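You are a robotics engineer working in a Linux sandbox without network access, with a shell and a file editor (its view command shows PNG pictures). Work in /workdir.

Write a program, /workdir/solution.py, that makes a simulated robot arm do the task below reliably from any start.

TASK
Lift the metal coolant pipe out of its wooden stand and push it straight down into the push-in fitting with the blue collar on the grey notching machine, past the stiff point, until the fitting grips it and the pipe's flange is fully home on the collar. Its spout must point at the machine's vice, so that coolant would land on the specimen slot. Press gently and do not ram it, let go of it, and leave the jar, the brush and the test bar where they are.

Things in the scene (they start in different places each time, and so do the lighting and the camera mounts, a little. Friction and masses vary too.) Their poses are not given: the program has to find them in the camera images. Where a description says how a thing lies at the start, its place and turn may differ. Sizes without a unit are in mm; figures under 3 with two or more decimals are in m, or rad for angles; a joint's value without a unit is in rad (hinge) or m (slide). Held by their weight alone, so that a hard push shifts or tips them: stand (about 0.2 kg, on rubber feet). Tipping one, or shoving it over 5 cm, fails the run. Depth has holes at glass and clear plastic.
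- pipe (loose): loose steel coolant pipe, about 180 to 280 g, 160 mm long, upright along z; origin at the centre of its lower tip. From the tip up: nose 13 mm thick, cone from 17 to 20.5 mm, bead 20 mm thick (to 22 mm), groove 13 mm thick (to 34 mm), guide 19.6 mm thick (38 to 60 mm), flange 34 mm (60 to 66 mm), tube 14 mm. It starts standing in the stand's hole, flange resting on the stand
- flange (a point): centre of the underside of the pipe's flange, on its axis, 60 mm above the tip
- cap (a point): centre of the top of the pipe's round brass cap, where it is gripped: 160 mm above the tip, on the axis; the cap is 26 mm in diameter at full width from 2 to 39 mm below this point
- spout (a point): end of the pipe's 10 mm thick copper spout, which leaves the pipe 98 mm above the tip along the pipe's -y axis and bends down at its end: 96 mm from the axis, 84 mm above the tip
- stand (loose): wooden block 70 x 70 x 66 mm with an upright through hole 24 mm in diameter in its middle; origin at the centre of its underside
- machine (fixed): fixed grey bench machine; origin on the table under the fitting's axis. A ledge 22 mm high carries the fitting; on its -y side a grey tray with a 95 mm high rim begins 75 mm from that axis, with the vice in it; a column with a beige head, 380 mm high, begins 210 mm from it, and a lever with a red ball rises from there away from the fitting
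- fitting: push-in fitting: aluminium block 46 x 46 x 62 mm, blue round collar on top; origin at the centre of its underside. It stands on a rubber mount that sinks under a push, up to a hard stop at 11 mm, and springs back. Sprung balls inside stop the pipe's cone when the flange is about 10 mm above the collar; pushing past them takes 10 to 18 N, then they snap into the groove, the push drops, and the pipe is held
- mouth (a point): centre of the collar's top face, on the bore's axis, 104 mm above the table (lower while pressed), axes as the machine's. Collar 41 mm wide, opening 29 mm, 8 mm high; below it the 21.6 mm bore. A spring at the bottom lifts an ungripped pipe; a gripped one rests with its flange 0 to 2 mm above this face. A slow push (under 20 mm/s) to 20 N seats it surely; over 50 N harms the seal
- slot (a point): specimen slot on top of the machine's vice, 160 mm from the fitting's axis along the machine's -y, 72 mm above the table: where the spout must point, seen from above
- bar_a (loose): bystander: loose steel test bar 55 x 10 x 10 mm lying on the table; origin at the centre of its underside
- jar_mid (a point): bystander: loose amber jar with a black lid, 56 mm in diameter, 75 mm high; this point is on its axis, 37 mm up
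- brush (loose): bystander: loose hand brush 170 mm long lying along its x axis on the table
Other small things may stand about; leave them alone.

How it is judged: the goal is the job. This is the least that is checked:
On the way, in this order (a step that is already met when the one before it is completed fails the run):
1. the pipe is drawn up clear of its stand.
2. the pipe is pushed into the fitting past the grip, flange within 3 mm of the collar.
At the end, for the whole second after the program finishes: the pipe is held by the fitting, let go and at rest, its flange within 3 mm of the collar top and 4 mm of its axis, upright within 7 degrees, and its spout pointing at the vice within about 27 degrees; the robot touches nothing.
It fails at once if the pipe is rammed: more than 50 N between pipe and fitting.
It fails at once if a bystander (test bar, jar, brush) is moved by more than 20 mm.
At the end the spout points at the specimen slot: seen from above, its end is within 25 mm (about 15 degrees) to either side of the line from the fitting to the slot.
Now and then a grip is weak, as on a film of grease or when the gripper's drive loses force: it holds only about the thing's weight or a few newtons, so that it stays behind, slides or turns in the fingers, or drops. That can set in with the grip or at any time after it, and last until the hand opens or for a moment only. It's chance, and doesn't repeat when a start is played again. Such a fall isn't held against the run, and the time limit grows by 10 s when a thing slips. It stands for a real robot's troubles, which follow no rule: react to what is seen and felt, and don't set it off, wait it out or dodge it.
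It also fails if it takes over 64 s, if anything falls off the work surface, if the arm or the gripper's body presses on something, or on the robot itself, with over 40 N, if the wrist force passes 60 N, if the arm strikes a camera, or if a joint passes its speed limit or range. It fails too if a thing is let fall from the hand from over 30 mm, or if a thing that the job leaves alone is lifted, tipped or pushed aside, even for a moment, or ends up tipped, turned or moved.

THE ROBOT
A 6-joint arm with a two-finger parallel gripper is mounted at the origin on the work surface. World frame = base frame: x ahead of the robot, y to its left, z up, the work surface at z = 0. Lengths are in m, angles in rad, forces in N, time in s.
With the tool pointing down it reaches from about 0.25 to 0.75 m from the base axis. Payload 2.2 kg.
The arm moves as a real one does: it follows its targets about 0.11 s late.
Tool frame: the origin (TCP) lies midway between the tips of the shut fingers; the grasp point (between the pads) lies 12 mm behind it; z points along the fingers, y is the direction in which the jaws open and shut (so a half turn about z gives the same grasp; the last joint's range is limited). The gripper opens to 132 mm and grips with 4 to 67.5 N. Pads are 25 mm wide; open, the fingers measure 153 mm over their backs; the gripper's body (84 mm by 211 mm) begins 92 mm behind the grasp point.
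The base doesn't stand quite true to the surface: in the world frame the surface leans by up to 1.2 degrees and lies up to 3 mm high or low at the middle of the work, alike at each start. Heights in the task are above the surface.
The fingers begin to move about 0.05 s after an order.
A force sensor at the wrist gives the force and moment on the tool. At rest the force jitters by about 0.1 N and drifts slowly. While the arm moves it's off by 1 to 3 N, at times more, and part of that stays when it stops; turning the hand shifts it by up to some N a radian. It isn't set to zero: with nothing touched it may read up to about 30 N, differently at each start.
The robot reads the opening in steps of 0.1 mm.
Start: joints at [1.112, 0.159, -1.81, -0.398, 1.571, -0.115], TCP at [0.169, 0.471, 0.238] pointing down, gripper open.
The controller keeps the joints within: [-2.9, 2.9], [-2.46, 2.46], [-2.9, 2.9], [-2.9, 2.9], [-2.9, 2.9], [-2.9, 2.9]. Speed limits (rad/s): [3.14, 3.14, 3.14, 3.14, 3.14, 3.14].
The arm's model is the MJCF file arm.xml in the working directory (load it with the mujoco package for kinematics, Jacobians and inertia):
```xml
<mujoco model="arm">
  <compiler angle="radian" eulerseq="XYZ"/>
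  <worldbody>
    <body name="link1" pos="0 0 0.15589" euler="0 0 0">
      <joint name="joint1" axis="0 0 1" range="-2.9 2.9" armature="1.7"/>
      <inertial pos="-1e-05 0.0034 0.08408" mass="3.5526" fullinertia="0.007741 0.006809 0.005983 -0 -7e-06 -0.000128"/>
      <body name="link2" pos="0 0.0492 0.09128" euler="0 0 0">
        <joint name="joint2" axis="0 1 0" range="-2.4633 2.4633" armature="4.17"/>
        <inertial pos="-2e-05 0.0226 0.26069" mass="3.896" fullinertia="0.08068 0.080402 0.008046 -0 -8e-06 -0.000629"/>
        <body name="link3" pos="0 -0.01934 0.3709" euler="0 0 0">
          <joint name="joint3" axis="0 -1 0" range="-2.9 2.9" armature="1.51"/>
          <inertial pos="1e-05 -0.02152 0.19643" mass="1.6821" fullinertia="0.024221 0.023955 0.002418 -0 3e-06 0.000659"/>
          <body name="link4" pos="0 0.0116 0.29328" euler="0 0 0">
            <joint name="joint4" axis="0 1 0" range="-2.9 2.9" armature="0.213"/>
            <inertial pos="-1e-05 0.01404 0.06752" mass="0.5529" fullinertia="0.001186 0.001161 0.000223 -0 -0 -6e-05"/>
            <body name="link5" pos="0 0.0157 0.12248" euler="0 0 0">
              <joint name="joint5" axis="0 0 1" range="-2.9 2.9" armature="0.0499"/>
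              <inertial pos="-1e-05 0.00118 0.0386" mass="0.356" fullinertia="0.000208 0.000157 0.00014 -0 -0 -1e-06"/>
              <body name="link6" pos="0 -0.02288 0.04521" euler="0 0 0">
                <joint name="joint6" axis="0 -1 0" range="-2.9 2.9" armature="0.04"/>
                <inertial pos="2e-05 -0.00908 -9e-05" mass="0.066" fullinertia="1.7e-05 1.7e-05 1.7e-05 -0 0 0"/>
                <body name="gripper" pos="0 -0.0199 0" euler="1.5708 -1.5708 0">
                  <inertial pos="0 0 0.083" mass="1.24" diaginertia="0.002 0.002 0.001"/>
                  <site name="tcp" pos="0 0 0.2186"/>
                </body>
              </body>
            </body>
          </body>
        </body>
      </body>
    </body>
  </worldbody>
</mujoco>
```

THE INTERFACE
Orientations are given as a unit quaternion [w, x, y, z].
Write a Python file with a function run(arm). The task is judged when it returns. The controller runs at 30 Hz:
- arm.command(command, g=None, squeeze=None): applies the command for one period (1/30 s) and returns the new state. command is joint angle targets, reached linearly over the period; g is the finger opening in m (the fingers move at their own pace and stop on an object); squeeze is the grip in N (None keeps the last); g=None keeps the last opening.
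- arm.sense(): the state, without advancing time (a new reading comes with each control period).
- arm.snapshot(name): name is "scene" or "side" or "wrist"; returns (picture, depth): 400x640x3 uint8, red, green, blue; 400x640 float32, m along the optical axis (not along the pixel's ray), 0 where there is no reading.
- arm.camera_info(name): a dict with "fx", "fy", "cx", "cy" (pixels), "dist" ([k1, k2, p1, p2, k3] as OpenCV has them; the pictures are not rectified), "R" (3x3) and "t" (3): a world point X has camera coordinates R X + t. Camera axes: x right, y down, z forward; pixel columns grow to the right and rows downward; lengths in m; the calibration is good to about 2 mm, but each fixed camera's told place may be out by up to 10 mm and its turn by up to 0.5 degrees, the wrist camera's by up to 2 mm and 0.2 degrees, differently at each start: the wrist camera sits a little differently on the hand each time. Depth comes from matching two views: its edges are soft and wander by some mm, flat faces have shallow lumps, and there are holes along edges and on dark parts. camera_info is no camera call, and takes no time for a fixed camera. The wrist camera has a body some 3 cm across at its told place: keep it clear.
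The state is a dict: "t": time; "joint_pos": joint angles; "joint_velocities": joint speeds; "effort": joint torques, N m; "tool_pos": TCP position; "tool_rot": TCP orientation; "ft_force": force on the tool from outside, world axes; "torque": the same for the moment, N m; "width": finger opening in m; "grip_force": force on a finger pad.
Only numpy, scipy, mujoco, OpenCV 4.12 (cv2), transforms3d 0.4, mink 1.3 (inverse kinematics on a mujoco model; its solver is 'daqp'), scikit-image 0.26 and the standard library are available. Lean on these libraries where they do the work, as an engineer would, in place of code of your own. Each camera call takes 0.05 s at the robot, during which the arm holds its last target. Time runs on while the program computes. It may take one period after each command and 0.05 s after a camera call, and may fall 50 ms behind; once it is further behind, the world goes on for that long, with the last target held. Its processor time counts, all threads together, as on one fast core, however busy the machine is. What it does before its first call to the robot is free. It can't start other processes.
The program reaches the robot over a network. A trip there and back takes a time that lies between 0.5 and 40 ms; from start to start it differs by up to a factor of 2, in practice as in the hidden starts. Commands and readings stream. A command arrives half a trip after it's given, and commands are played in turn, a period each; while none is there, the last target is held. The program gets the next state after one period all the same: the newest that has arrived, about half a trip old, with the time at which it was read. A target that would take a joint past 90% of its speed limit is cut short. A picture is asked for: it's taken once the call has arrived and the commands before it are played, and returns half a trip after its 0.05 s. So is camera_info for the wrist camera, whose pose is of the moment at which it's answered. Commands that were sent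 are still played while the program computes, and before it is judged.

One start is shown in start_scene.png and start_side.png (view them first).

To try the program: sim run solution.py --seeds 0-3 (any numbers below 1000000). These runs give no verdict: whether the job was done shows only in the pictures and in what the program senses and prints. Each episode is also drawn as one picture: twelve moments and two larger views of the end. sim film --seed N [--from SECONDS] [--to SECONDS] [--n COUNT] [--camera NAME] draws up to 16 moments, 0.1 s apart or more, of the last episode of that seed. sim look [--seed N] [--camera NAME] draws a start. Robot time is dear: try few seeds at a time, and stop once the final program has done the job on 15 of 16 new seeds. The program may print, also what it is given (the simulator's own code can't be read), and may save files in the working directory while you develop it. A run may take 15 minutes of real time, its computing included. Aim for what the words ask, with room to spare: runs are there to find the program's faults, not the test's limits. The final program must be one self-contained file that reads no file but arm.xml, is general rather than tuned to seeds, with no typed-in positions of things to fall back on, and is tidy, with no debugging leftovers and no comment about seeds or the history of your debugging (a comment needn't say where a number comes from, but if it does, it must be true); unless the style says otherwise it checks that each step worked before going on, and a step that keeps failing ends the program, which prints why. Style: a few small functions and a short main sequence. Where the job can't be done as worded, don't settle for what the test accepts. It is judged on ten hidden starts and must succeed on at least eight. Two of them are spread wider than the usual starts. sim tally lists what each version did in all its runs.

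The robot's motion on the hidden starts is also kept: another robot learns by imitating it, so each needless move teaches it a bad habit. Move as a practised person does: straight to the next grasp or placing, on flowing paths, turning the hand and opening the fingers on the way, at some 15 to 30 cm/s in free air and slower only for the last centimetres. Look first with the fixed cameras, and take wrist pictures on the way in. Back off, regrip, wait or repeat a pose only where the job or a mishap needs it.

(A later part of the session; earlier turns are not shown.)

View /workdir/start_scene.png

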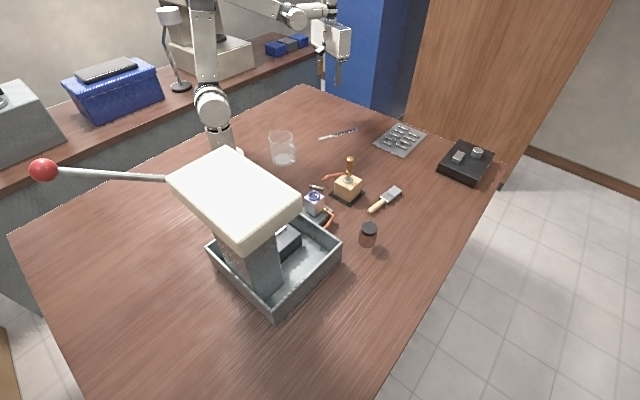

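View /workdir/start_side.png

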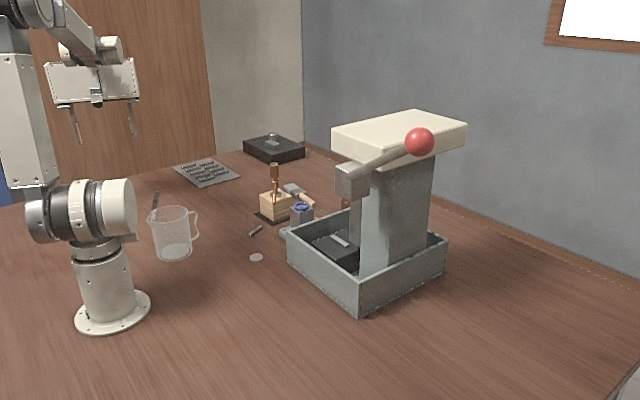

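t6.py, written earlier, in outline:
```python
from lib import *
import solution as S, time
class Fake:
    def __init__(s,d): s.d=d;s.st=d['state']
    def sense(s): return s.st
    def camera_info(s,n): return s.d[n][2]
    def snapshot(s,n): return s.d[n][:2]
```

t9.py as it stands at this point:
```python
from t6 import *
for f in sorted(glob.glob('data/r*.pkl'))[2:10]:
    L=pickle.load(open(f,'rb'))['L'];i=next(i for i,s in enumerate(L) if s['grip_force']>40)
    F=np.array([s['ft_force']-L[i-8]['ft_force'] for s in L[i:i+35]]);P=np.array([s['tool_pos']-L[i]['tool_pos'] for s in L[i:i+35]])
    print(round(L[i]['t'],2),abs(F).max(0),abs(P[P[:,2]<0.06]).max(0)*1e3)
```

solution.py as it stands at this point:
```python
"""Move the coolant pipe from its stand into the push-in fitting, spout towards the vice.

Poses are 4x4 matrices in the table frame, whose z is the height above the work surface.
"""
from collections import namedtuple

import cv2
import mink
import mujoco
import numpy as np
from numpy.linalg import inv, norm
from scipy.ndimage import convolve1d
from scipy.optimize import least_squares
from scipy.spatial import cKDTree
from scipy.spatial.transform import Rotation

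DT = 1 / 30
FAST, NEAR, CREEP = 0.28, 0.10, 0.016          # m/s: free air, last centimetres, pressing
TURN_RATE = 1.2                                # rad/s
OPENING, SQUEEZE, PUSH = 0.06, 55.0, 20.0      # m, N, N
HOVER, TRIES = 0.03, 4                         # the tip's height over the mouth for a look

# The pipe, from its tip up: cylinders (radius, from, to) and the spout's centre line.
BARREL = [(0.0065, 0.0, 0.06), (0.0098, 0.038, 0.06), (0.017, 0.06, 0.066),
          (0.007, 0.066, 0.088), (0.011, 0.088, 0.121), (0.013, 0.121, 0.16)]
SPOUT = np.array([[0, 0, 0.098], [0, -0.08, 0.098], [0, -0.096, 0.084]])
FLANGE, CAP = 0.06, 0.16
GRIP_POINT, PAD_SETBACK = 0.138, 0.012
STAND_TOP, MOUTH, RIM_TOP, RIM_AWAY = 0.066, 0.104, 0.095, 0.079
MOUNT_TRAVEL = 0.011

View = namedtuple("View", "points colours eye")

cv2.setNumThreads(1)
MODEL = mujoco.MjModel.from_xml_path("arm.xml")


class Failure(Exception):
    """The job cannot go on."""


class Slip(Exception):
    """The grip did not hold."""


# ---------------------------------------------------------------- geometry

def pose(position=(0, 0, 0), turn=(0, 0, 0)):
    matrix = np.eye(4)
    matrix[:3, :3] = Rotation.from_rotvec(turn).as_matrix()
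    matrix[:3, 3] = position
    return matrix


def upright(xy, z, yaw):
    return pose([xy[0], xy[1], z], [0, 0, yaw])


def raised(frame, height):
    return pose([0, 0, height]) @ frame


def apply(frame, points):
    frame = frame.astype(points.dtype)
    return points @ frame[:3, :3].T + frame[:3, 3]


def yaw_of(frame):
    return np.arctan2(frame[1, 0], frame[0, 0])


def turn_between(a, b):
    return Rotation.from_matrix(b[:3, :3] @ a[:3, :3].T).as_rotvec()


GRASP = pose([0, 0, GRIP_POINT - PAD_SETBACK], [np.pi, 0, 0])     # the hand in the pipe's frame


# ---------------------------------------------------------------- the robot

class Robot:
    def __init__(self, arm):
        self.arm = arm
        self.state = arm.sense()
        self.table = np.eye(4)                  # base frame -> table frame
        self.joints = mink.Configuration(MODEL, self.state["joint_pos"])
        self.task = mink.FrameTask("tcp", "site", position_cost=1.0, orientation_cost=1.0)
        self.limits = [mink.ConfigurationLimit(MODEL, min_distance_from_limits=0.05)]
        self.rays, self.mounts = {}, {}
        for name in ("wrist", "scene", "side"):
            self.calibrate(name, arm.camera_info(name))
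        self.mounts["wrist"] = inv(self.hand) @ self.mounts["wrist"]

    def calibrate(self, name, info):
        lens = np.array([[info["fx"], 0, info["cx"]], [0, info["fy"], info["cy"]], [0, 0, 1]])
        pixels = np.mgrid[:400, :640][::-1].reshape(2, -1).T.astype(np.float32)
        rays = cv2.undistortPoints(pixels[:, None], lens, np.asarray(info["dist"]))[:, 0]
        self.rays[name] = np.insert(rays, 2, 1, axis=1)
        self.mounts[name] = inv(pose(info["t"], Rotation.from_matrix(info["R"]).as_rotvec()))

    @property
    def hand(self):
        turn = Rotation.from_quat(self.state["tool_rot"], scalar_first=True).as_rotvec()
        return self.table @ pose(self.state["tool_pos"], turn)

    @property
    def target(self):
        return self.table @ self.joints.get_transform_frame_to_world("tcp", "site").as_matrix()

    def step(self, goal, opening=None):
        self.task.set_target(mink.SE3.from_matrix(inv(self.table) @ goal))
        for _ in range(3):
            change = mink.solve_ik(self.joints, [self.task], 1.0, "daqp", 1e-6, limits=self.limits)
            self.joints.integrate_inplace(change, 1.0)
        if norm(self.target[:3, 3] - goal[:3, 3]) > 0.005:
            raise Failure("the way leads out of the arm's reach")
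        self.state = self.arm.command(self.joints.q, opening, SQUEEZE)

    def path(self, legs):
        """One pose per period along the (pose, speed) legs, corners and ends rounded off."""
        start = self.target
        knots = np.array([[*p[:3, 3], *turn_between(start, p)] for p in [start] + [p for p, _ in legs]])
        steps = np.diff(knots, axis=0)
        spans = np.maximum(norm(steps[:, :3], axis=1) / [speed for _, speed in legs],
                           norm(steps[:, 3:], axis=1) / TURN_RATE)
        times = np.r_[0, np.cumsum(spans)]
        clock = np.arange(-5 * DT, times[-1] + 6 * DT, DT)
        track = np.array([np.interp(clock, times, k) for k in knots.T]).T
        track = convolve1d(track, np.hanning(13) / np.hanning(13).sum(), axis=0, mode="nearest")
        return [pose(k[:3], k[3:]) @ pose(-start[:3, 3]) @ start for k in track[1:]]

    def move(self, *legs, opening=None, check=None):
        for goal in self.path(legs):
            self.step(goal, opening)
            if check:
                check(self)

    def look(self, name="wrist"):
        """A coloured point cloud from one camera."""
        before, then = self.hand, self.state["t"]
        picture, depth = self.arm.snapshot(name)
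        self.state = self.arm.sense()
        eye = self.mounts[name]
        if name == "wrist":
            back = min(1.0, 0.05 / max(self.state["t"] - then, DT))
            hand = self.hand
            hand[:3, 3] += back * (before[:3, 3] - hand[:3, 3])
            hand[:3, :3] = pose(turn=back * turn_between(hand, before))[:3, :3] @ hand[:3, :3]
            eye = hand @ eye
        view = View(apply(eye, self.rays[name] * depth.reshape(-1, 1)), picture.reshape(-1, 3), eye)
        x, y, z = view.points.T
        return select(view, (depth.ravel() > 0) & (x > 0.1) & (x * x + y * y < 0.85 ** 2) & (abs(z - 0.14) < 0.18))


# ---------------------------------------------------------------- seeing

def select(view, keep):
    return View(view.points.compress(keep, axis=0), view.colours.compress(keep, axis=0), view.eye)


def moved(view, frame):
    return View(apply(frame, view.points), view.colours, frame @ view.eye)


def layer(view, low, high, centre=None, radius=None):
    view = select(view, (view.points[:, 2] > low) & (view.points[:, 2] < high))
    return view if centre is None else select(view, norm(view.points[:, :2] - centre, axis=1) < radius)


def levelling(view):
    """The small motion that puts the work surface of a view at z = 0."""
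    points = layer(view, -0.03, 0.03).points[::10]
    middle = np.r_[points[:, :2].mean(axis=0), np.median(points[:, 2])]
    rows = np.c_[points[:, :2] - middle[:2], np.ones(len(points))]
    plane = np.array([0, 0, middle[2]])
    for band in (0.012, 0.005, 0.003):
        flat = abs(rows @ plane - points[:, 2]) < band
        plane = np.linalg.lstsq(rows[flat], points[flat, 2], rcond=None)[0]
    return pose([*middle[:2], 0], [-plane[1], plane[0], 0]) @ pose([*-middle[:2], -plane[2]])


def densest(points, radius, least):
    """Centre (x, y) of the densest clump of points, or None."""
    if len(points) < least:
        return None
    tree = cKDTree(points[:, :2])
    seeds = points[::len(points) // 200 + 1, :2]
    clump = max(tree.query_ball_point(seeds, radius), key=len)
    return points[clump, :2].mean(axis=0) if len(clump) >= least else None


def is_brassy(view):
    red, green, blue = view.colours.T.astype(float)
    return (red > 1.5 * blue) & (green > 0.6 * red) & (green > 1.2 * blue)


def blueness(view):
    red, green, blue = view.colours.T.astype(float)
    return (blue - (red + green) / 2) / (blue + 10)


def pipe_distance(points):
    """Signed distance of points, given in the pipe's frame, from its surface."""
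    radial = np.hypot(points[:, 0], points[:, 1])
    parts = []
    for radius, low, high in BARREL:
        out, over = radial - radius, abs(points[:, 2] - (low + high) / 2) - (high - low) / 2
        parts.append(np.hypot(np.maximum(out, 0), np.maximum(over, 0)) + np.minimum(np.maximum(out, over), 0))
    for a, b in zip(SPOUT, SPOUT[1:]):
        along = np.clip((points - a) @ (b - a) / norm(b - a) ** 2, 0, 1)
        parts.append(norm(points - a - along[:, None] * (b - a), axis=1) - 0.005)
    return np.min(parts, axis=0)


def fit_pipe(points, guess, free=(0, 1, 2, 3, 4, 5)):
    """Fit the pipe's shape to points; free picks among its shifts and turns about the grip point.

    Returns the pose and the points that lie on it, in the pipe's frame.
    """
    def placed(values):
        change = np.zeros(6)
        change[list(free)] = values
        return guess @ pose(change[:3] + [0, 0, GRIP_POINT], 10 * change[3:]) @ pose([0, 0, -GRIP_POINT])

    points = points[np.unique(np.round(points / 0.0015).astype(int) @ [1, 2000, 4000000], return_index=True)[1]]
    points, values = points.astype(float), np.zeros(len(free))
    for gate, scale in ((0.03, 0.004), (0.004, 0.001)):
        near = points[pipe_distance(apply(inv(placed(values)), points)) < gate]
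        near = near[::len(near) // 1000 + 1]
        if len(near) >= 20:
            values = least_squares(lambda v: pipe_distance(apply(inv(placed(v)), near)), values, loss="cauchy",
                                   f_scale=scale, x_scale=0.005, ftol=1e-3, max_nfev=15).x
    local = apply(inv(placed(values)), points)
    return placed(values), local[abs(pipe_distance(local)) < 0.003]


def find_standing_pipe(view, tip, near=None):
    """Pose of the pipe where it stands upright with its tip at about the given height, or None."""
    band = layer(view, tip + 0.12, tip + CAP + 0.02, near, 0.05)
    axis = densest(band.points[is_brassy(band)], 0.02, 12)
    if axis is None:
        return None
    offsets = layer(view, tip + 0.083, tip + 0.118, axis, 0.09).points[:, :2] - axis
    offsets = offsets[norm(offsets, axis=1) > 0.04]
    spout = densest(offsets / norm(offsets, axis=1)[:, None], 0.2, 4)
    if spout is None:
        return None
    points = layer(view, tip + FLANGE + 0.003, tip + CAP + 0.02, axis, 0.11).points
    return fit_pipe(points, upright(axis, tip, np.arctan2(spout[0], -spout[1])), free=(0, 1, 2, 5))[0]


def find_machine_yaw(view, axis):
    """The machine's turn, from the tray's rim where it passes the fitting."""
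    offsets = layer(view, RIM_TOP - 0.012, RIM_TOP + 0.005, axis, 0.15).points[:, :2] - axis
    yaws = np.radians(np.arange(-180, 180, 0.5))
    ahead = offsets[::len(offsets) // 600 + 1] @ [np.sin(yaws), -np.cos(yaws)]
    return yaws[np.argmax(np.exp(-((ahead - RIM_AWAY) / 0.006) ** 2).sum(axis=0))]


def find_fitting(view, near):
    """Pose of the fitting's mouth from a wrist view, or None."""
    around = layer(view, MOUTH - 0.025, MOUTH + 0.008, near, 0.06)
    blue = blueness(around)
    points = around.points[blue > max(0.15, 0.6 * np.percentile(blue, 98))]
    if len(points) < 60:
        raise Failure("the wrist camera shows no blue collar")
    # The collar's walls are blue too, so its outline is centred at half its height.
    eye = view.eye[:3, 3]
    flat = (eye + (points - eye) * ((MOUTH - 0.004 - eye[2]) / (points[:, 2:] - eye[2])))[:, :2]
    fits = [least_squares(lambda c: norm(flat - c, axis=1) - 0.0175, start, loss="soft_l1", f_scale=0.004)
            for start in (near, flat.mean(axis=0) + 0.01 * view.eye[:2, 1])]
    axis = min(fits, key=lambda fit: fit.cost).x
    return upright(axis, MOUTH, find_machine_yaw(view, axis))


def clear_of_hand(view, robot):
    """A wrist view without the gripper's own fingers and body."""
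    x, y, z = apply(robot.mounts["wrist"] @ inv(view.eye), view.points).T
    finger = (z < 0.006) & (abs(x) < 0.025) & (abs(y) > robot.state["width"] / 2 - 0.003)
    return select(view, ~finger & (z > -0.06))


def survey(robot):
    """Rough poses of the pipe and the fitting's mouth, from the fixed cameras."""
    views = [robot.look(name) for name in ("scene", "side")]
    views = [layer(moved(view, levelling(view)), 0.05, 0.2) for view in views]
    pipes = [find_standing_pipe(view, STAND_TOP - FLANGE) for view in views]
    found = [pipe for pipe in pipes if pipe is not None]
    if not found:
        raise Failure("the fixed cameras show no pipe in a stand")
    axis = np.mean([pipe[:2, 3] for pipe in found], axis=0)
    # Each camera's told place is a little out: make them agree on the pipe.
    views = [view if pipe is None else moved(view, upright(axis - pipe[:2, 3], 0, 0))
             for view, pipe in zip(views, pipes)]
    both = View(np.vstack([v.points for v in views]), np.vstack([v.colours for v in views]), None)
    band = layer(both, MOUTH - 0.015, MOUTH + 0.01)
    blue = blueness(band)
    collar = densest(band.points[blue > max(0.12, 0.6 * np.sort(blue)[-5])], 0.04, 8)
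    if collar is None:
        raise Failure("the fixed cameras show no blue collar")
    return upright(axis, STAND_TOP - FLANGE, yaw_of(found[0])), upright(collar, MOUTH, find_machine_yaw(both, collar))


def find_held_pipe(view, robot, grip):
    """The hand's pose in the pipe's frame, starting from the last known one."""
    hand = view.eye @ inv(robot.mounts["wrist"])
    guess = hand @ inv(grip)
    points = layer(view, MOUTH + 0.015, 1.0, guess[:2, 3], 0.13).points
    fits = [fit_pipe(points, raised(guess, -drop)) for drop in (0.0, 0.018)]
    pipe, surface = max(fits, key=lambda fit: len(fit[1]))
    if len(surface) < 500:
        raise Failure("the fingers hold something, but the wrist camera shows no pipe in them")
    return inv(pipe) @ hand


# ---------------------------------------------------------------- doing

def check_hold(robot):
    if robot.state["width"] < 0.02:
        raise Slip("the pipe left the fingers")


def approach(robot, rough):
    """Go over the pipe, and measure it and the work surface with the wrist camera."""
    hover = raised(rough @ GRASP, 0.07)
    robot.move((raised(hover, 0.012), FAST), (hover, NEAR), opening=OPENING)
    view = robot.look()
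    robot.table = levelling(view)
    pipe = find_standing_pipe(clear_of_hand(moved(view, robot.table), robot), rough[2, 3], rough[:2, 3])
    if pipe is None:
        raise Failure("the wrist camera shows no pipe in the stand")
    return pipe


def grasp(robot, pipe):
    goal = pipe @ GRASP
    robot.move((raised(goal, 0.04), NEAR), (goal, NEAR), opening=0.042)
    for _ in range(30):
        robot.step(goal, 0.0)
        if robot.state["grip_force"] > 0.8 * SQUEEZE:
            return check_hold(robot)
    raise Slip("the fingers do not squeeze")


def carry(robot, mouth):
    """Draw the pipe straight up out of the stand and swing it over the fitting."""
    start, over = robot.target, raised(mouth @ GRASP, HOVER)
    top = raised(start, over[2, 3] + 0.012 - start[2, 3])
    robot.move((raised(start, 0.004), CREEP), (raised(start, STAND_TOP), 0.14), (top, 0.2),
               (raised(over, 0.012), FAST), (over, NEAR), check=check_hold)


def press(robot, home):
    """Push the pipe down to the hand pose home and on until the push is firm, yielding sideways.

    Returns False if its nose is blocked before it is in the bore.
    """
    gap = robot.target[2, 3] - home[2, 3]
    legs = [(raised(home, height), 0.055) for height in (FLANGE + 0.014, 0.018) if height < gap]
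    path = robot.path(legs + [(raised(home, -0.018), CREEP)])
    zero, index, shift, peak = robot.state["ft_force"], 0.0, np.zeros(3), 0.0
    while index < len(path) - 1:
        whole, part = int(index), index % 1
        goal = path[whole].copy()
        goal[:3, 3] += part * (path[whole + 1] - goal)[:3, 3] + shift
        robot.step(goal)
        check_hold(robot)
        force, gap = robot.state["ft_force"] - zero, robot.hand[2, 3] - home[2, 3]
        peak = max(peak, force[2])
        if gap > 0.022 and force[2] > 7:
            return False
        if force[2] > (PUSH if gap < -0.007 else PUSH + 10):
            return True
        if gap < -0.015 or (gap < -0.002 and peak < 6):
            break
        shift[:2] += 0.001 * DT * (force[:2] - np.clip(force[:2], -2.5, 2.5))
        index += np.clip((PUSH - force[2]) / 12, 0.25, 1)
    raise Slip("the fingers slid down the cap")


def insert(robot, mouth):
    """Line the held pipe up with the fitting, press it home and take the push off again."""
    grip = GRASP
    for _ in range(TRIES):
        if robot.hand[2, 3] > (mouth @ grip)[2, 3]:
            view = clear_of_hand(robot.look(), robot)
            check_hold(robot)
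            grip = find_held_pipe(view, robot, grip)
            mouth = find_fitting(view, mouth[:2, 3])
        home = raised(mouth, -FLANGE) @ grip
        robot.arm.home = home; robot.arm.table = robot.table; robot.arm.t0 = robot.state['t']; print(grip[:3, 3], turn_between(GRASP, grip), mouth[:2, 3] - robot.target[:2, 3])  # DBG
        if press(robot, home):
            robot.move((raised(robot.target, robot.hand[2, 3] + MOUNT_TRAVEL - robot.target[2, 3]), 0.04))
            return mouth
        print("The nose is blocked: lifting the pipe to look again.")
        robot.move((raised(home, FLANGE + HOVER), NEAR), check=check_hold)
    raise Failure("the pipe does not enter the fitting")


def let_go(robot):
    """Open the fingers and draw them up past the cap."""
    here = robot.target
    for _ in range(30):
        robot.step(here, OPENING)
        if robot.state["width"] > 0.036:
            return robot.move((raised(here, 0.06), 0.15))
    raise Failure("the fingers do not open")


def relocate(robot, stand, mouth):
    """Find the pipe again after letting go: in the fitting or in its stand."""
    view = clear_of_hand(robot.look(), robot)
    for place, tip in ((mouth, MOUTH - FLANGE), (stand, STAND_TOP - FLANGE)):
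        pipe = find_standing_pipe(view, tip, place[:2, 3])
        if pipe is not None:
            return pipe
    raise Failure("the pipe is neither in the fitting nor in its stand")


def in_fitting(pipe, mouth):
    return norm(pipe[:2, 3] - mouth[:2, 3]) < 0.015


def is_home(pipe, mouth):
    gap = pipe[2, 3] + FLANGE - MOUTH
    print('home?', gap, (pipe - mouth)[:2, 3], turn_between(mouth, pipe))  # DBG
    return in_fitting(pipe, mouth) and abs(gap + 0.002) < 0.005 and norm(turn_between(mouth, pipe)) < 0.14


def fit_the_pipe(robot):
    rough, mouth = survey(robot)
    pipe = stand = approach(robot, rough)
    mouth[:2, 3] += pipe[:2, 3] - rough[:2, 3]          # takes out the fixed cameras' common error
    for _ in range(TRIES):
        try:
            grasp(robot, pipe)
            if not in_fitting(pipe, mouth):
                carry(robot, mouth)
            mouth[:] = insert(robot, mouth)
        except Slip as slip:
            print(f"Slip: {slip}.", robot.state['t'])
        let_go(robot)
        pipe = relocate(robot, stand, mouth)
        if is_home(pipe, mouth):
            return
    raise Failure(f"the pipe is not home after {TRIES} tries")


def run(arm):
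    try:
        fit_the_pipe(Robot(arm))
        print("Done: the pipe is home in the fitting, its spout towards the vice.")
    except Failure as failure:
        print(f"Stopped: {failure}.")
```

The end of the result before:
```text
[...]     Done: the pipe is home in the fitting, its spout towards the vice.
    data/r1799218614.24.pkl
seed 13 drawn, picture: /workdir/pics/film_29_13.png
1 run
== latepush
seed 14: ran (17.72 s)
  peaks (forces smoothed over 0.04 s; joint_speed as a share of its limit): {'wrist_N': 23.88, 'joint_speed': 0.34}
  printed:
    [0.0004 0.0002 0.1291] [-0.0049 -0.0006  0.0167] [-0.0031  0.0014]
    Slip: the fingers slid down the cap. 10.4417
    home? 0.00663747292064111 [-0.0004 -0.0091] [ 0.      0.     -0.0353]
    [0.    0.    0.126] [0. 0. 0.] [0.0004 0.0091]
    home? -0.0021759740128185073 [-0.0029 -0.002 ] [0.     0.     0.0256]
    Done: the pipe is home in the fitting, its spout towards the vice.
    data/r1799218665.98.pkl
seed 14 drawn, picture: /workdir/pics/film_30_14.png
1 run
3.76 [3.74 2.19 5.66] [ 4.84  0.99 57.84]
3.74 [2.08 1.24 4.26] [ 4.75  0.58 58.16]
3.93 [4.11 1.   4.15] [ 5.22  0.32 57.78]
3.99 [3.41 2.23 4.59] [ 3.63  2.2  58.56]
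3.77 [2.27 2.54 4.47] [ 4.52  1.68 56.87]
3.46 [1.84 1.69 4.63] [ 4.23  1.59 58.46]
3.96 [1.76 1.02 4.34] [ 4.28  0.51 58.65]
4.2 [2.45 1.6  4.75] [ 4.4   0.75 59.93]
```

```bash
cd /workdir; cat > t10.py <<'E'
from t6 import *
import mujoco
from scipy.optimize import least_squares
from scipy.signal import lfilter
m=S.MODEL;dd=mujoco.MjData(m)
runs=[]
for f in sorted(glob.glob('data/r*.pkl'))[2:10]:
    L=pickle.load(open(f,'rb'))['L'];i=next(i for i,s in enumerate(L) if s['grip_force']>40)
    L=L[i-10:i+60];t=np.array([s['t'] for s in L]);
    if np.ptp(np.diff(t))>0.02: continue
    q,c,v,e=[np.array([s[k] for s in L]) for k in('joint_pos','q','joint_velocities','effort')]
    g=[]
    for x in q: dd.qpos[:]=x;mujoco.mj_forward(m,dd);g.append(dd.qfrc_bias.copy())
    runs.append((t,q,c,v,e-np.array(g)))
print(len(runs))
for j in (0,1,2,3,5):
  out=[]
  for t,q,c,v,e in runs:
    def res(x,ret=False):
        tt=np.arange(len(t))/30;tf=np.arange(0,tt[-1]+1e-6,1/600)
        r=np.interp(tf-x[0],tt,c[:,j]-c[0,j]);a=np.exp(-1/600/x[1])
        for _ in range(2): r=lfilter([1-a],[1,-a],r)
        rv=np.gradient(r)*600;ra=np.gradient(rv)*600;r,rv,ra=[np.interp(tt,tf,y) for y in(r,rv,ra)]
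        er=r+c[0,j]-q[:,j]
        A=np.c_[er,rv-v[:,j],(np.cumsum(er)-er/2)/30,ra,np.ones(len(t))];w=np.linalg.lstsq(A,e[:,j],rcond=None)[0]
        if ret: return w,er
        return A@w-e[:,j]
    s=least_squares(res,[0.04,0.045],bounds=([0,0.005],[.15,.15]),x_scale=0.01);w,er=res(s.x,True)
    print(j,s.x*1e3,w,s.fun.std().round(2),'err',er.min().round(4),er.max().round(4),'tau',e[8,j].round(1),e[30,j].round(1))
E
python t10.py
```

```text
8
0 [24.3  58.68] [1090.98   66.09 2104.2     0.58   -5.26] 0.26 err -0.0057 0.0013 tau -5.1 -3.3
0 [14.69 63.25] [ 991.05   53.94 1816.25    0.35   -5.16] 0.16 err -0.0048 0.0016 tau -5.0 -4.2
0 [10.87 65.84] [ 780.01   41.21 2340.72    1.01   -4.8 ] 0.11 err -0.0064 0.0011 tau -4.7 -4.0
0 [24.31 57.02] [1226.58   81.72  329.4    -0.51   -5.11] 0.09 err -0.0058 0.0015 tau -5.2 -4.3
0 [28.52 60.36] [   4.52    4.26 3694.29    4.99   -5.03] 0.18 err -0.0053 0.0011 tau -5.0 -3.5
0 [22.44 59.84] [ 255.87   18.55 3749.83    3.36   -5.1 ] 0.14 err -0.0047 0.0011 tau -4.9 -3.9
0 [18.33 36.32] [ 442.85   92.4  -104.01   -2.02    5.74] 0.16 err -0.0362 0.0039 tau 5.4 5.6
0 [16.13 58.17] [ 879.37   45.84 1754.36    1.32   -5.06] 0.1 err -0.0049 0.001 tau -5.1 -4.8
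1 [36.67 41.47] [1955.98  153.43 1767.84    6.84    7.57] 1.39 err -0.0104 0.0165 tau 10.1 -16.9
1 [ 0.   77.16] [ 2493.65   158.77 10126.32    -2.26    -3.17] 1.51 err -0.0077 0.0176 tau 9.9 -17.0
1 [33.33 59.68] [ 2632.44   172.62 10551.44     6.74    -2.48] 2.18 err -0.0062 0.0158 tau 9.9 -17.0
1 [36.67 40.22] [1957.36  149.11 1469.2     6.24    8.02] 1.6 err -0.0106 0.0153 tau 10.2 -16.4
1 [20.   51.73] [2616.18  202.72  347.57   -6.35    9.06] 2.25 err -0.0113 0.0157 tau 10.3 -17.0
1 [23.65 48.64] [2840.67  209.02  223.64   -3.68    9.5 ] 2.03 err -0.0104 0.0139 tau 10.0 -16.2
1 [27.25 49.64] [3021.32  197.15  242.6    -2.28    8.11] 3.43 err -0.0098 0.0136 tau 10.2 -16.0
1 [35.   37.13] [2874.11  174.92  825.28   -1.56    9.44] 1.95 err -0.0101 0.0095 tau 10.2 -16.5
2 [32.33 49.45] [1102.92   76.3   409.69   -0.23   -3.29] 1.23 err -0.0149 0.0105 tau -5.0 7.6
2 [100.     7.73] [1049.3    86.15 -590.55    0.98   -5.22] 1.03 err -0.0139 0.0255 tau -5.0 7.5
2 [ 3.34 60.8 ] [1037.82   76.64    2.44   -2.24   -4.3 ] 1.2 err -0.0133 0.0144 tau -5.0 7.6
2 [ 1.67 69.08] [1326.49   74.11 1207.13   -2.21   -3.39] 1.11 err -0.0111 0.0093 tau -5.0 7.4
2 [40.   51.85] [1116.5    69.19 1120.88    0.18   -2.4 ] 1.37 err -0.0152 0.0094 tau -5.0 7.9
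2 [27.23 55.24] [1237.84   71.44 1006.38   -0.3    -3.03] 1.13 err -0.012 0.009 tau -5.1 7.2
2 [ 0.   70.89] [1183.7    59.89 1708.77   -1.81   -2.04] 1.24 err -0.0159 0.0095 tau -5.0 7.3
2 [ 0.   70.26] [1216.1    46.68 3357.78   -0.77   -1.6 ] 1.11 err -0.0102 0.0085 tau -5.1 7.8
3 [29.73 55.67] [ 340.3    16.15 2247.06   -0.19    4.43] 0.13 err -0.0291 0.0084 tau -1.5 1.7
3 [32.53 54.36] [ 332.32   14.92 2310.11   -0.11    4.97] 0.14 err -0.0307 0.0079 tau -1.5 1.8
3 [36.04 52.06] [ 330.08   14.81 2276.68   -0.06    4.21] 0.14 err -0.0278 0.008 tau -1.5 1.8
3 [30.09 54.75] [ 289.09   13.95 1690.8     0.11    2.81] 0.29 err -0.0274 0.008 tau -1.6 1.7
3 [18.84 61.95] [246.33  14.87 714.48   0.07   0.82] 0.54 err -0.0293 0.0092 tau -1.5 1.6
3 [12.23 62.22] [282.61  17.15 874.64   0.06   0.68] 0.45 err -0.0255 0.0095 tau -1.5 1.8
3 [ 4.9 65.1] [256.43  15.05 697.56  -0.05   0.46] 0.53 err -0.0264 0.0097 tau -1.5 1.8
3 [10.49 56.68] [271.95  14.71 604.52   0.14  -0.12] 0.5 err -0.0199 0.0092 tau -1.5 1.5
5 [28.55 54.54] [217.92   9.57 632.32  -0.04  -0.42] 0.03 err -0.0025 0.0011 tau -0.7 -0.6
5 [30.74 53.32] [222.22   6.8  782.86   0.02  -0.34] 0.04 err -0.0018 0.0008 tau -0.6 -0.6
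5 [26.15 55.93] [211.8    8.79 770.92  -0.05  -0.36] 0.05 err -0.0039 0.001 tau -0.7 -0.5
5 [25.28 56.25] [202.46   9.11 865.22  -0.03  -0.51] 0.05 err -0.0025 0.0013 tau -0.7 -0.8
5 [27.93 58.63] [209.47   5.31 696.43   0.07  -0.47] 0.05 err -0.0013 0.0009 tau -0.7 -0.5
5 [30.09 53.53] [ 215.01    8.03 1053.63    0.05   -0.53] 0.04 err -0.0009 0.0007 tau -0.7 -0.7
5 [26.14 55.9 ] [189.25   7.93 868.28  -0.03  -0.57] 0.04 err -0.0023 0.0009 tau -0.7 -0.7
5 [23.36 52.76] [385.16   4.88  52.3   -0.08  -0.68] 0.04 err -0.0015 0.001 tau -0.7 -0.6
```

```bash
cd /workdir; (cat solution.py; cat <<'E'

class FF:
    def __init__(s, arm): s.a=arm; s.d=0; s.tau=0.3; s.last=None; s.dir=np.zeros(6); s.lp=np.zeros(6)
    def __getattr__(s,k): return getattr(s.a,k)
    def command(s,q,g,sq):
        if s.last is None: s.last=q.copy()
        s.dir=np.clip(s.dir+(q-s.last)/0.0005,-1,1); s.last=q.copy()
        s.lp+=(s.dir-s.lp)*DT/s.tau
        return s.a.command(q+s.d*(s.dir-s.lp),g,sq)
def run(arm):
    np.set_printoptions(precision=1,suppress=True)
    f=FF(arm); r=Robot(f)
    for xy in ([0.42,0.25],[0.6,0.2]):
        lo=upright(xy,0.075,0)@GRASP
        r.move((raised(lo,0.075),FAST))
        for d,tau,creep in ((0,.3,.004),(.004,.25,.004),(.005,.4,.004),(.006,.25,.004),(.005,.15,.004),(.005,.3,.001),(0,.3,.010)):
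            f.d,f.tau=d,tau
            r.move((lo,NEAR))
            for _ in range(8): r.step(lo)
            P=[]
            r.move((raised(lo,creep),CREEP),(raised(lo,0.075),0.14),check=lambda r:P.append((r.hand@inv(GRASP))[:3,3]-[*xy,0.075]))
            P=np.array(P)*1e3;rad=P[:,:2]@xy/norm(xy)
            print(xy,d,tau,creep,'z0',P[0,2].round(1),rad[1::3])
E
) > dbg.py; sim run dbg.py --seeds 2
```

```text
seed 2: ran (38.88 s, 0.06 s of it while the program computed)
  peaks (forces smoothed over 0.04 s; joint_speed as a share of its limit): {'wrist_N': 1.85, 'joint_speed': 0.28}
  printed:
    [0.42, 0.25] 0 0.3 0.004 z0 0.3 [ 0.2  0.1  0.1  0.1 -2.7 -4.1 -2.3 -1.6 -1.3 -0.9 -0.2]
    [0.42, 0.25] 0.004 0.25 0.004 z0 0.5 [ 0.3  0.2  0.2 -1.2 -1.9 -1.4 -0.8 -0.4 -0.3  0.   0.7]
    [0.42, 0.25] 0.005 0.4 0.004 z0 0.2 [ 0.2  0.2 -0.1 -1.2 -0.4 -0.4 -0.2  0.1  0.1  0.4  0.9]
    [0.42, 0.25] 0.006 0.25 0.004 z0 0.5 [ 0.4  0.4  0.1 -1.2 -0.6 -0.9 -0.6 -0.3 -0.2  0.1  0.7]
    [0.42, 0.25] 0.005 0.15 0.004 z0 0.5 [ 0.3  0.2  0.2 -0.9 -2.3 -2.  -1.2 -0.7 -0.5 -0.1  0.5]
    [0.42, 0.25] 0.005 0.3 0.001 z0 0.5 [ 0.4  0.4 -0.7 -2.1 -1.  -0.7 -0.7 -0.6 -0. ]
    [0.42, 0.25] 0 0.3 0.01 z0 0.7 [ 0.4  0.2  0.2  0.2 -1.5 -3.1 -2.  -0.9 -1.  -1.2 -0.7 -0.2  0.2  0.8]
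    [0.6, 0.2] 0 0.3 0.004 z0 0.2 [ 0.3  0.3  0.3  0.3 -1.8 -4.2 -2.4 -1.3 -1.1 -0.7 -0.1]
    [0.6, 0.2] 0.004 0.25 0.004 z0 0.2 [ 0.2  0.2  0.2 -1.  -1.8 -1.5 -0.7 -0.1 -0.1  0.2  0.8]
    [0.6, 0.2] 0.005 0.4 0.004 z0 -0.6 [-0.  -0.  -0.3 -1.1 -0.2 -0.3 -0.1  0.3  0.3  0.5  1. ]
    [0.6, 0.2] 0.006 0.25 0.004 z0 0.0 [ 0.2  0.2 -0.1 -1.  -0.5 -0.7 -0.4  0.1  0.1  0.4  0.9]
    [0.6, 0.2] 0.005 0.15 0.004 z0 0.3 [ 0.3  0.3  0.3 -0.6 -2.1 -2.1 -1.1 -0.4 -0.3  0.1  0.7]
    [0.6, 0.2] 0.005 0.3 0.001 z0 -0.1 [ 0.1  0.1 -0.7 -1.8 -0.8 -0.1 -0.2 -0.1  0.4]
    [0.6, 0.2] 0 0.3 0.01 z0 0.7 [ 0.4  0.4  0.4  0.4 -0.7 -2.7 -2.  -1.5 -1.2 -1.2 -0.6 -0.1  0.2  0.8]
seed 2 drawn, picture: /workdir/pics/film_31_2.png
1 run
```

```bash
cd /workdir; python - <<'E'
s=open('solution.py').read()
def rep(a,b):
    global s
    assert a in s,a
    s=s.replace(a,b)
rep("TURN_RATE = 1.2 ","TURN_RATE = 1.5 ")
rep("\n\n# The pipe, from","\nSTICTION = np.array([5, 5, 5, 5, 3, 3]) / 1000  # rad that a joint's target leads before it breaks free\n\n# The pipe, from")
rep("""        self.rays, self.mounts = {}, {}
""","""        self.sense_of_motion, self.settled = np.zeros(6), np.zeros(6)
        self.rays, self.mounts = {}, {}
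""")
rep("""        self.task.set_target(mink.SE3.from_matrix(inv(self.table) @ goal))
""","""        \"\"\"Command a hand pose for one period, with a fading lead for joints that reverse.\"\"\"
        previous = self.joints.q
        self.task.set_target(mink.SE3.from_matrix(inv(self.table) @ goal))
""")
rep("""        self.state = self.arm.command(self.joints.q, opening, SQUEEZE)
""","""        self.sense_of_motion = np.clip(self.sense_of_motion + (self.joints.q - previous) / 0.0005, -1, 1)
        self.settled += (self.sense_of_motion - self.settled) * DT / 0.4
        lead = STICTION * (self.sense_of_motion - self.settled)
        self.state = self.arm.command(self.joints.q + lead, opening, SQUEEZE)
""")
rep("def find_standing_pipe(view, tip, near=None):","def find_standing_pipe(view, tip, near=None, leaning=False):")
rep("""    return fit_pipe(points, upright(axis, tip, np.arctan2(spout[0], -spout[1])), free=(0, 1, 2, 5))[0]""",
"""    guess = upright(axis, tip, np.arctan2(spout[0], -spout[1]))
    return fit_pipe(points, guess, free=range(6) if leaning else (0, 1, 2, 5))[0]""")
rep("find_standing_pipe(view, tip, place[:2, 3])","find_standing_pipe(view, tip, place[:2, 3], leaning=place is mouth)")
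rep("""def approach(robot, rough):""","""def grip_for(pipe):
    \"\"\"Jaws in line with the spout, as far as the last joint's range allows.\"\"\"
    twist = yaw_of(pose(turn=[0, 0, -np.arctan2(pipe[1, 3], pipe[0, 3])]) @ pipe)
    return pose(turn=[0, 0, np.clip(twist, -1.75, 1.75) - twist]) @ GRASP


def approach(robot, rough):""")
rep("raised(rough @ GRASP, 0.07)","raised(rough @ grip_for(rough), 0.07)")
rep("""def grasp(robot, pipe):
    goal = pipe @ GRASP
""","""def grasp(robot, goal):
""")
rep("""    for _ in range(30):
        robot.step(goal, 0.0)""","""    for _ in range(20):
        robot.step(goal, 0.0)""")
rep("robot.move((raised(goal, 0.04), NEAR), (goal, NEAR), opening=0.042)","robot.move((raised(goal, 0.042), NEAR), (goal, NEAR), opening=0.042)")
rep("def carry(robot, mouth):","def carry(robot, mouth, grip):")
rep("raised(mouth @ GRASP, HOVER)","raised(mouth @ grip, HOVER)")
rep("legs = [(raised(home, height), 0.055) for height in (FLANGE + 0.014, 0.018) if height < gap]","legs = [(raised(home, min(gap, height)), 0.055) for height in (FLANGE + 0.014, 0.018)]")
rep("""        spans = np.maximum(norm(steps[:, :3], axis=1) / [speed for _, speed in legs],
                           norm(steps[:, 3:], axis=1) / TURN_RATE)
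""","""        spans = np.maximum(norm(steps[:, :3], axis=1) / [speed for _, speed in legs],
                           norm(steps[:, 3:], axis=1) / TURN_RATE) + 1e-6
""")
rep("def insert(robot, mouth):","def insert(robot, mouth, grip):")
rep("    grip = GRASP\n    for _ in","    for _ in")
rep('''def let_go(robot):
    """Open the fingers and draw them up past the cap."""
    here = robot.target
''','''def let_go(robot, mouth):
    """Open the fingers and draw them up past the cap."""
    here = robot.target
    cap = (MOUTH if in_fitting(here, mouth) else STAND_TOP) - FLANGE + CAP
''')
rep("raised(here, 0.06), 0.15)","raised(here, max(0, cap + 0.03 - here[2, 3])), 0.15)")
rep("""        try:
            grasp(robot, pipe)""","""        grip = grip_for(pipe)
        try:
            grasp(robot, pipe @ grip)""")
rep("carry(robot, mouth)\n","carry(robot, mouth, grip)\n")
rep("insert(robot, mouth)\n","insert(robot, mouth, grip)\n")
rep("let_go(robot)\n","let_go(robot, mouth)\n")
rep("abs(gap + 0.002) < 0.005","-0.007 < gap < 0.0015")
rep("norm(pipe[:2, 3] - mouth[:2, 3]) < 0.015","norm(pipe[:2, 3] - mouth[:2, 3]) < 0.03")
open('solution.py','w').write(s)
E
cat solution.py harness.txt > dbg.py; sim run dbg.py --seeds 20-31 | grep -v drawn; sed -i 's/\[2:10\]/[-12:]/' t9.py; python t9.py
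```

```text
seed 20: ran (13.93 s, 0.33 s of it while the program computed)
  peaks (forces smoothed over 0.04 s; joint_speed as a share of its limit): {'wrist_N': 19.48, 'joint_speed': 0.2}
  printed:
    [-0.0002 -0.0004  0.1262] [-0.0046  0.0069  0.0034] [-0.      0.0059]
    home? -0.002224633670336998 [ 0.002  -0.0002] [ 0.0052 -0.0215 -0.0159]
    Done: the pipe is home in the fitting, its spout towards the vice.
    data/r1799218873.98.pkl
seed 21: ran (12.97 s, 0.06 s of it while the program computed)
  peaks (forces smoothed over 0.04 s; joint_speed as a share of its limit): {'wrist_N': 19.82, 'joint_speed': 0.26}
  printed:
    [ 0.0002 -0.0004  0.1258] [-0.0035  0.0047  0.0094] [ 0.0052 -0.0012]
    home? -0.0014877138296921638 [0.0006 0.0003] [ 0.0092 -0.0018  0.0022]
    Done: the pipe is home in the fitting, its spout towards the vice.
    data/r1799218874.98.pkl
seed 22: ran (14.14 s, 0.13 s of it while the program computed)
  peaks (forces smoothed over 0.04 s; joint_speed as a share of its limit): {'wrist_N': 20.17, 'joint_speed': 0.25}
  printed:
    [0.0002 0.0002 0.1259] [-0.0026  0.0011  0.0084] [-0.0018  0.0014]
    home? -0.0029563965713092916 [0.0011 0.0012] [ 0.0108 -0.0105 -0.0044]
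    Done: the pipe is home in the fitting, its spout towards the vice.
    data/r1799218874.72.pkl
seed 23: ran (13.84 s, 0.17 s of it while the program computed)
  peaks (forces smoothed over 0.04 s; joint_speed as a share of its limit): {'wrist_N': 18.48, 'joint_speed': 0.31}
  printed:
    [ 0.0003 -0.0004  0.1262] [-0.0032  0.0042 -0.0087] [0.0002 0.004 ]
    home? -0.0026566465201172257 [ 0.0042 -0.0005] [ 0.0077 -0.0286 -0.0168]
    Done: the pipe is home in the fitting, its spout towards the vice.
    data/r1799218873.97.pkl
seed 24: ran (13.26 s, 0.17 s of it while the program computed)
  peaks (forces smoothed over 0.04 s; joint_speed as a share of its limit): {'wrist_N': 19.93, 'joint_speed': 0.38}
  printed:
    [ 0.0003 -0.0016  0.1258] [0.0125 0.0026 0.0014] [-0.0027  0.0062]
    home? -0.0017947855095926807 [0.0008 0.001 ] [ 0.0033 -0.0103 -0.0094]
    Done: the pipe is home in the fitting, its spout towards the vice.
    data/r1799218892.17.pkl
seed 25: ran (13.38 s, 0.12 s of it while the program computed)
  peaks (forces smoothed over 0.04 s; joint_speed as a share of its limit): {'wrist_N': 19.77, 'joint_speed': 0.24}
  printed:
    [ 0.0002 -0.0015  0.1266] [ 0.0108  0.0033 -0.0033] [-0.0009  0.0086]
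    home? -0.0019074003533150335 [ 0.0028 -0.0007] [ 0.0009 -0.0176 -0.0174]
    Done: the pipe is home in the fitting, its spout towards the vice.
    data/r1799218892.96.pkl
seed 26: ran (13.25 s, 0.25 s of it while the program computed)
  peaks (forces smoothed over 0.04 s; joint_speed as a share of its limit): {'wrist_N': 20.82, 'joint_speed': 0.44}
  printed:
    [-0.0001 -0.0011  0.1259] [-0.0008 -0.0008  0.    ] [-0.0012  0.004 ]
    home? -0.0012630530567302595 [0.0005 0.0009] [ 0.0162 -0.0128 -0.0074]
    Done: the pipe is home in the fitting, its spout towards the vice.
    data/r1799218893.84.pkl
seed 27: ran (14.19 s, 0.11 s of it while the program computed)
  peaks (forces smoothed over 0.04 s; joint_speed as a share of its limit): {'wrist_N': 20.55, 'joint_speed': 0.35}
  printed:
    [0.0006 0.001  0.126 ] [-0.0113  0.006   0.0024] [0.0026 0.0006]
    home? -0.003176679933694873 [0.0023 0.0005] [ 0.0045 -0.0199 -0.0105]
    Done: the pipe is home in the fitting, its spout towards the vice.
    data/r1799218894.89.pkl
seed 28: ran (14.1 s, 0.29 s of it while the program computed)
  peaks (forces smoothed over 0.04 s; joint_speed as a share of its limit): {'wrist_N': 19.02, 'joint_speed': 0.19}
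  printed:
    [ 0.     -0.0011  0.1261] [ 0.0028  0.0037 -0.0021] [0.0018 0.0042]
    home? -0.0014894798549144744 [ 0.0018 -0.0003] [-0.0007 -0.0147 -0.0109]
    Done: the pipe is home in the fitting, its spout towards the vice.
    data/r1799218910.57.pkl
seed 29: ran (13.77 s, 0.17 s of it while the program computed)
  peaks (forces smoothed over 0.04 s; joint_speed as a share of its limit): {'wrist_N': 20.29, 'joint_speed': 0.21}
  printed:
    [-0.     -0.0001  0.1259] [-0.0055 -0.0008 -0.0049] [-0.0004  0.0036]
    home? -0.002079015954289873 [0.0018 0.0005] [ 0.0006 -0.0222 -0.0067]
    Done: the pipe is home in the fitting, its spout towards the vice.
    data/r1799218911.54.pkl
seed 30: ran (13.72 s, 0.29 s of it while the program computed)
  peaks (forces smoothed over 0.04 s; joint_speed as a share of its limit): {'wrist_N': 19.01, 'joint_speed': 0.3}
  printed:
    [ 0.0004 -0.0006  0.1262] [-0.0034  0.0129  0.0119] [-0.0028  0.0054]
    home? -0.0017226960882464476 [0.0002 0.0003] [ 0.0072 -0.0057  0.0042]
    Done: the pipe is home in the fitting, its spout towards the vice.
    data/r1799218913.76.pkl
seed 31: ran (13.86 s, 0.18 s of it while the program computed)
  peaks (forces smoothed over 0.04 s; joint_speed as a share of its limit): {'wrist_N': 20.62, 'joint_speed': 0.19}
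  printed:
    [-0.0009  0.0012  0.1262] [-0.0032  0.008   0.0122] [0.0039 0.0028]
    home? -0.0028623062934924476 [0.0001 0.0003] [ 0.0033 -0.0093 -0.0073]
    Done: the pipe is home in the fitting, its spout towards the vice.
    data/r1799218913.71.pkl
12 run
3.54 [0.86 1.24 3.57] [ 1.23  0.58 58.46]
4.37 [1.31 1.22 2.62] [ 1.36  1.32 56.9 ]
3.67 [1.69 1.15 2.03] [ 1.28  0.55 58.4 ]
3.68 [1.02 1.11 2.62] [ 1.12  0.35 59.13]
3.41 [1.45 1.43 3.09] [ 0.88  0.49 59.64]
3.55 [1.51 2.53 2.78] [ 1.13  0.34 55.84]
3.67 [2.6  1.02 3.07] [ 1.06  0.26 56.53]
4.22 [1.6  1.27 3.03] [ 1.47  0.16 58.52]
3.69 [1.58 1.03 2.57] [ 1.1   0.43 58.46]
3.62 [1.13 1.35 3.32] [ 1.08  1.25 56.41]
3.86 [0.74 2.19 3.8 ] [ 1.04  1.18 58.3 ]
3.79 [2.06 1.41 3.19] [ 1.01  0.21 59.06]
```

```bash
cd /workdir; sim tally; cat > t11.py <<'E'
from t6 import *
for f in sorted(glob.glob('data/r*.pkl')):
    L=pickle.load(open(f,'rb'))['L'];i=next(i for i,s in enumerate(L) if s['grip_force']>40);j=next(k for k in range(i,len(L)) if L[k]['g'] and L[k]['g']>0.05)
    g=np.array([s['grip_force'] for s in L[i+2:j]]);w=np.array([s['width'] for s in L[i+2:j]])
    print(f,g.min().round(1),g.max().round(1),w.min()*1e3,w.max()*1e3)
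t=np.array([s['t'] for s in L]);P=np.array([s['tool_pos'] for s in L]);v=np.linalg.norm(np.diff(P,axis=0),axis=1)/np.diff(t)
img=np.full((400,1400,3),255,np.uint8)
for y,c in((v*1000,(0,0,0)),(P[1:,2]*1000,(255,0,0)),(np.array([s['width'] for s in L[1:]])*1000,(0,150,0)),(np.array([s['ft_force'][2]-L[0]['ft_force'][2] for s in L[1:]])*10+50,(0,0,255))):
    cv2.polylines(img,[np.c_[t[1:]*100,390-y].astype(np.int32)],False,c)
cv2.imwrite('m.png',img)
E
python t11.py
```

View /workdir/m.png

```text
version 1, cap.py: 12 runs, on seeds 0-11; peak wrist force 0 N, highest fall 0 mm, largest shift of a thing to be left alone 0 mm
version 2, ex.py: 3 runs, on seeds 0-1,9; peak wrist force 5 N, highest fall 0 mm, largest shift of a thing to be left alone 0 mm
version 3, dbg.py: 2 runs, on seeds 0-1; peak wrist force 29 N, highest fall 0 mm, largest shift of a thing to be left alone 0 mm
version 4, dbg.py: 8 runs, on seeds 2-9; peak wrist force 24 N, highest fall 0 mm, largest shift of a thing to be left alone 0 mm
version 5, dbg_push.py: 1 runs, on seeds 10; peak wrist force 26 N, highest fall 0 mm, largest shift of a thing to be left alone 0 mm
version 6, dbg_stay.py: 1 runs, on seeds 11; peak wrist force 22 N, highest fall 0 mm, largest shift of a thing to be left alone 0 mm
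version 7, dbg_partial.py: 1 runs, on seeds 12; peak wrist force 22 N, highest fall 0 mm, largest shift of a thing to be left alone 0 mm
version 8, dbg_fallin.py: 1 runs, on seeds 13; peak wrist force 25 N, highest fall 34 mm, largest shift of a thing to be left alone 0 mm
version 9, dbg_latepush.py: 1 runs, on seeds 14; peak wrist force 24 N, highest fall 0 mm, largest shift of a thing to be left alone 0 mm
version 10, dbg.py: 1 runs, on seeds 2; peak wrist force 2 N, highest fall 0 mm, largest shift of a thing to be left alone 0 mm
version 11, dbg.py: 12 runs, on seeds 20-31; peak wrist force 21 N, highest fall 0 mm, largest shift of a thing to be left alone 0 mm
The program as it stands hasn't run.
data/r1799218279.24.pkl 55.0 55.0 24.990000000000002 24.990000000000002
data/r1799218280.44.pkl 54.9 55.0 24.990000000000002 24.990000000000002
data/r1799218428.20.pkl 55.0 55.0 24.990000000000002 24.990000000000002
data/r1799218429.52.pkl 55.0 55.0 24.990000000000002 24.990000000000002
data/r1799218431.29.pkl 55.0 55.1 24.990000000000002 24.990000000000002
data/r1799218431.58.pkl 55.0 55.0 24.990000000000002 24.990000000000002
data/r1799218452.01.pkl 55.0 55.0 24.990000000000002 24.990000000000002
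data/r1799218453.26.pkl 55.0 55.0 24.990000000000002 24.990000000000002
data/r1799218455.60.pkl 55.0 55.1 24.990000000000002 24.990000000000002
data/r1799218458.20.pkl 55.0 55.1 24.990000000000002 24.990000000000002
data/r1799218526.22.pkl 4.0 54.9 24.990000000000002 25.830000000000002
data/r1799218559.59.pkl 0.0 54.9 12.6 28.035
data/r1799218583.08.pkl 0.0 56.0 23.625 28.035
data/r1799218614.24.pkl 0.0 55.0 14.385 33.705
data/r1799218665.98.pkl 4.0 55.0 24.990000000000002 25.830000000000002
data/r1799218873.97.pkl 55.0 55.0 24.990000000000002 24.990000000000002
data/r1799218873.98.pkl 55.0 55.1 24.990000000000002 24.990000000000002
data/r1799218874.72.pkl 55.0 55.1 24.990000000000002 24.990000000000002
data/r1799218874.98.pkl 55.0 55.1 24.990000000000002 24.990000000000002
data/r1799218892.17.pkl 54.7 54.8 24.990000000000002 25.095000000000002
data/r1799218892.96.pkl 54.8 54.9 24.990000000000002 25.095000000000002
data/r1799218893.84.pkl 55.0 55.1 24.990000000000002 24.990000000000002
data/r1799218894.89.pkl 54.9 55.1 24.990000000000002 25.095000000000002
data/r1799218910.57.pkl 55.0 55.0 24.990000000000002 24.990000000000002
data/r1799218911.54.pkl 55.0 55.1 24.990000000000002 24.990000000000002
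data/r1799218913.71.pkl 55.0 55.1 24.990000000000002 24.990000000000002
data/r1799218913.76.pkl 55.0 55.0 24.990000000000002 24.990000000000002
```

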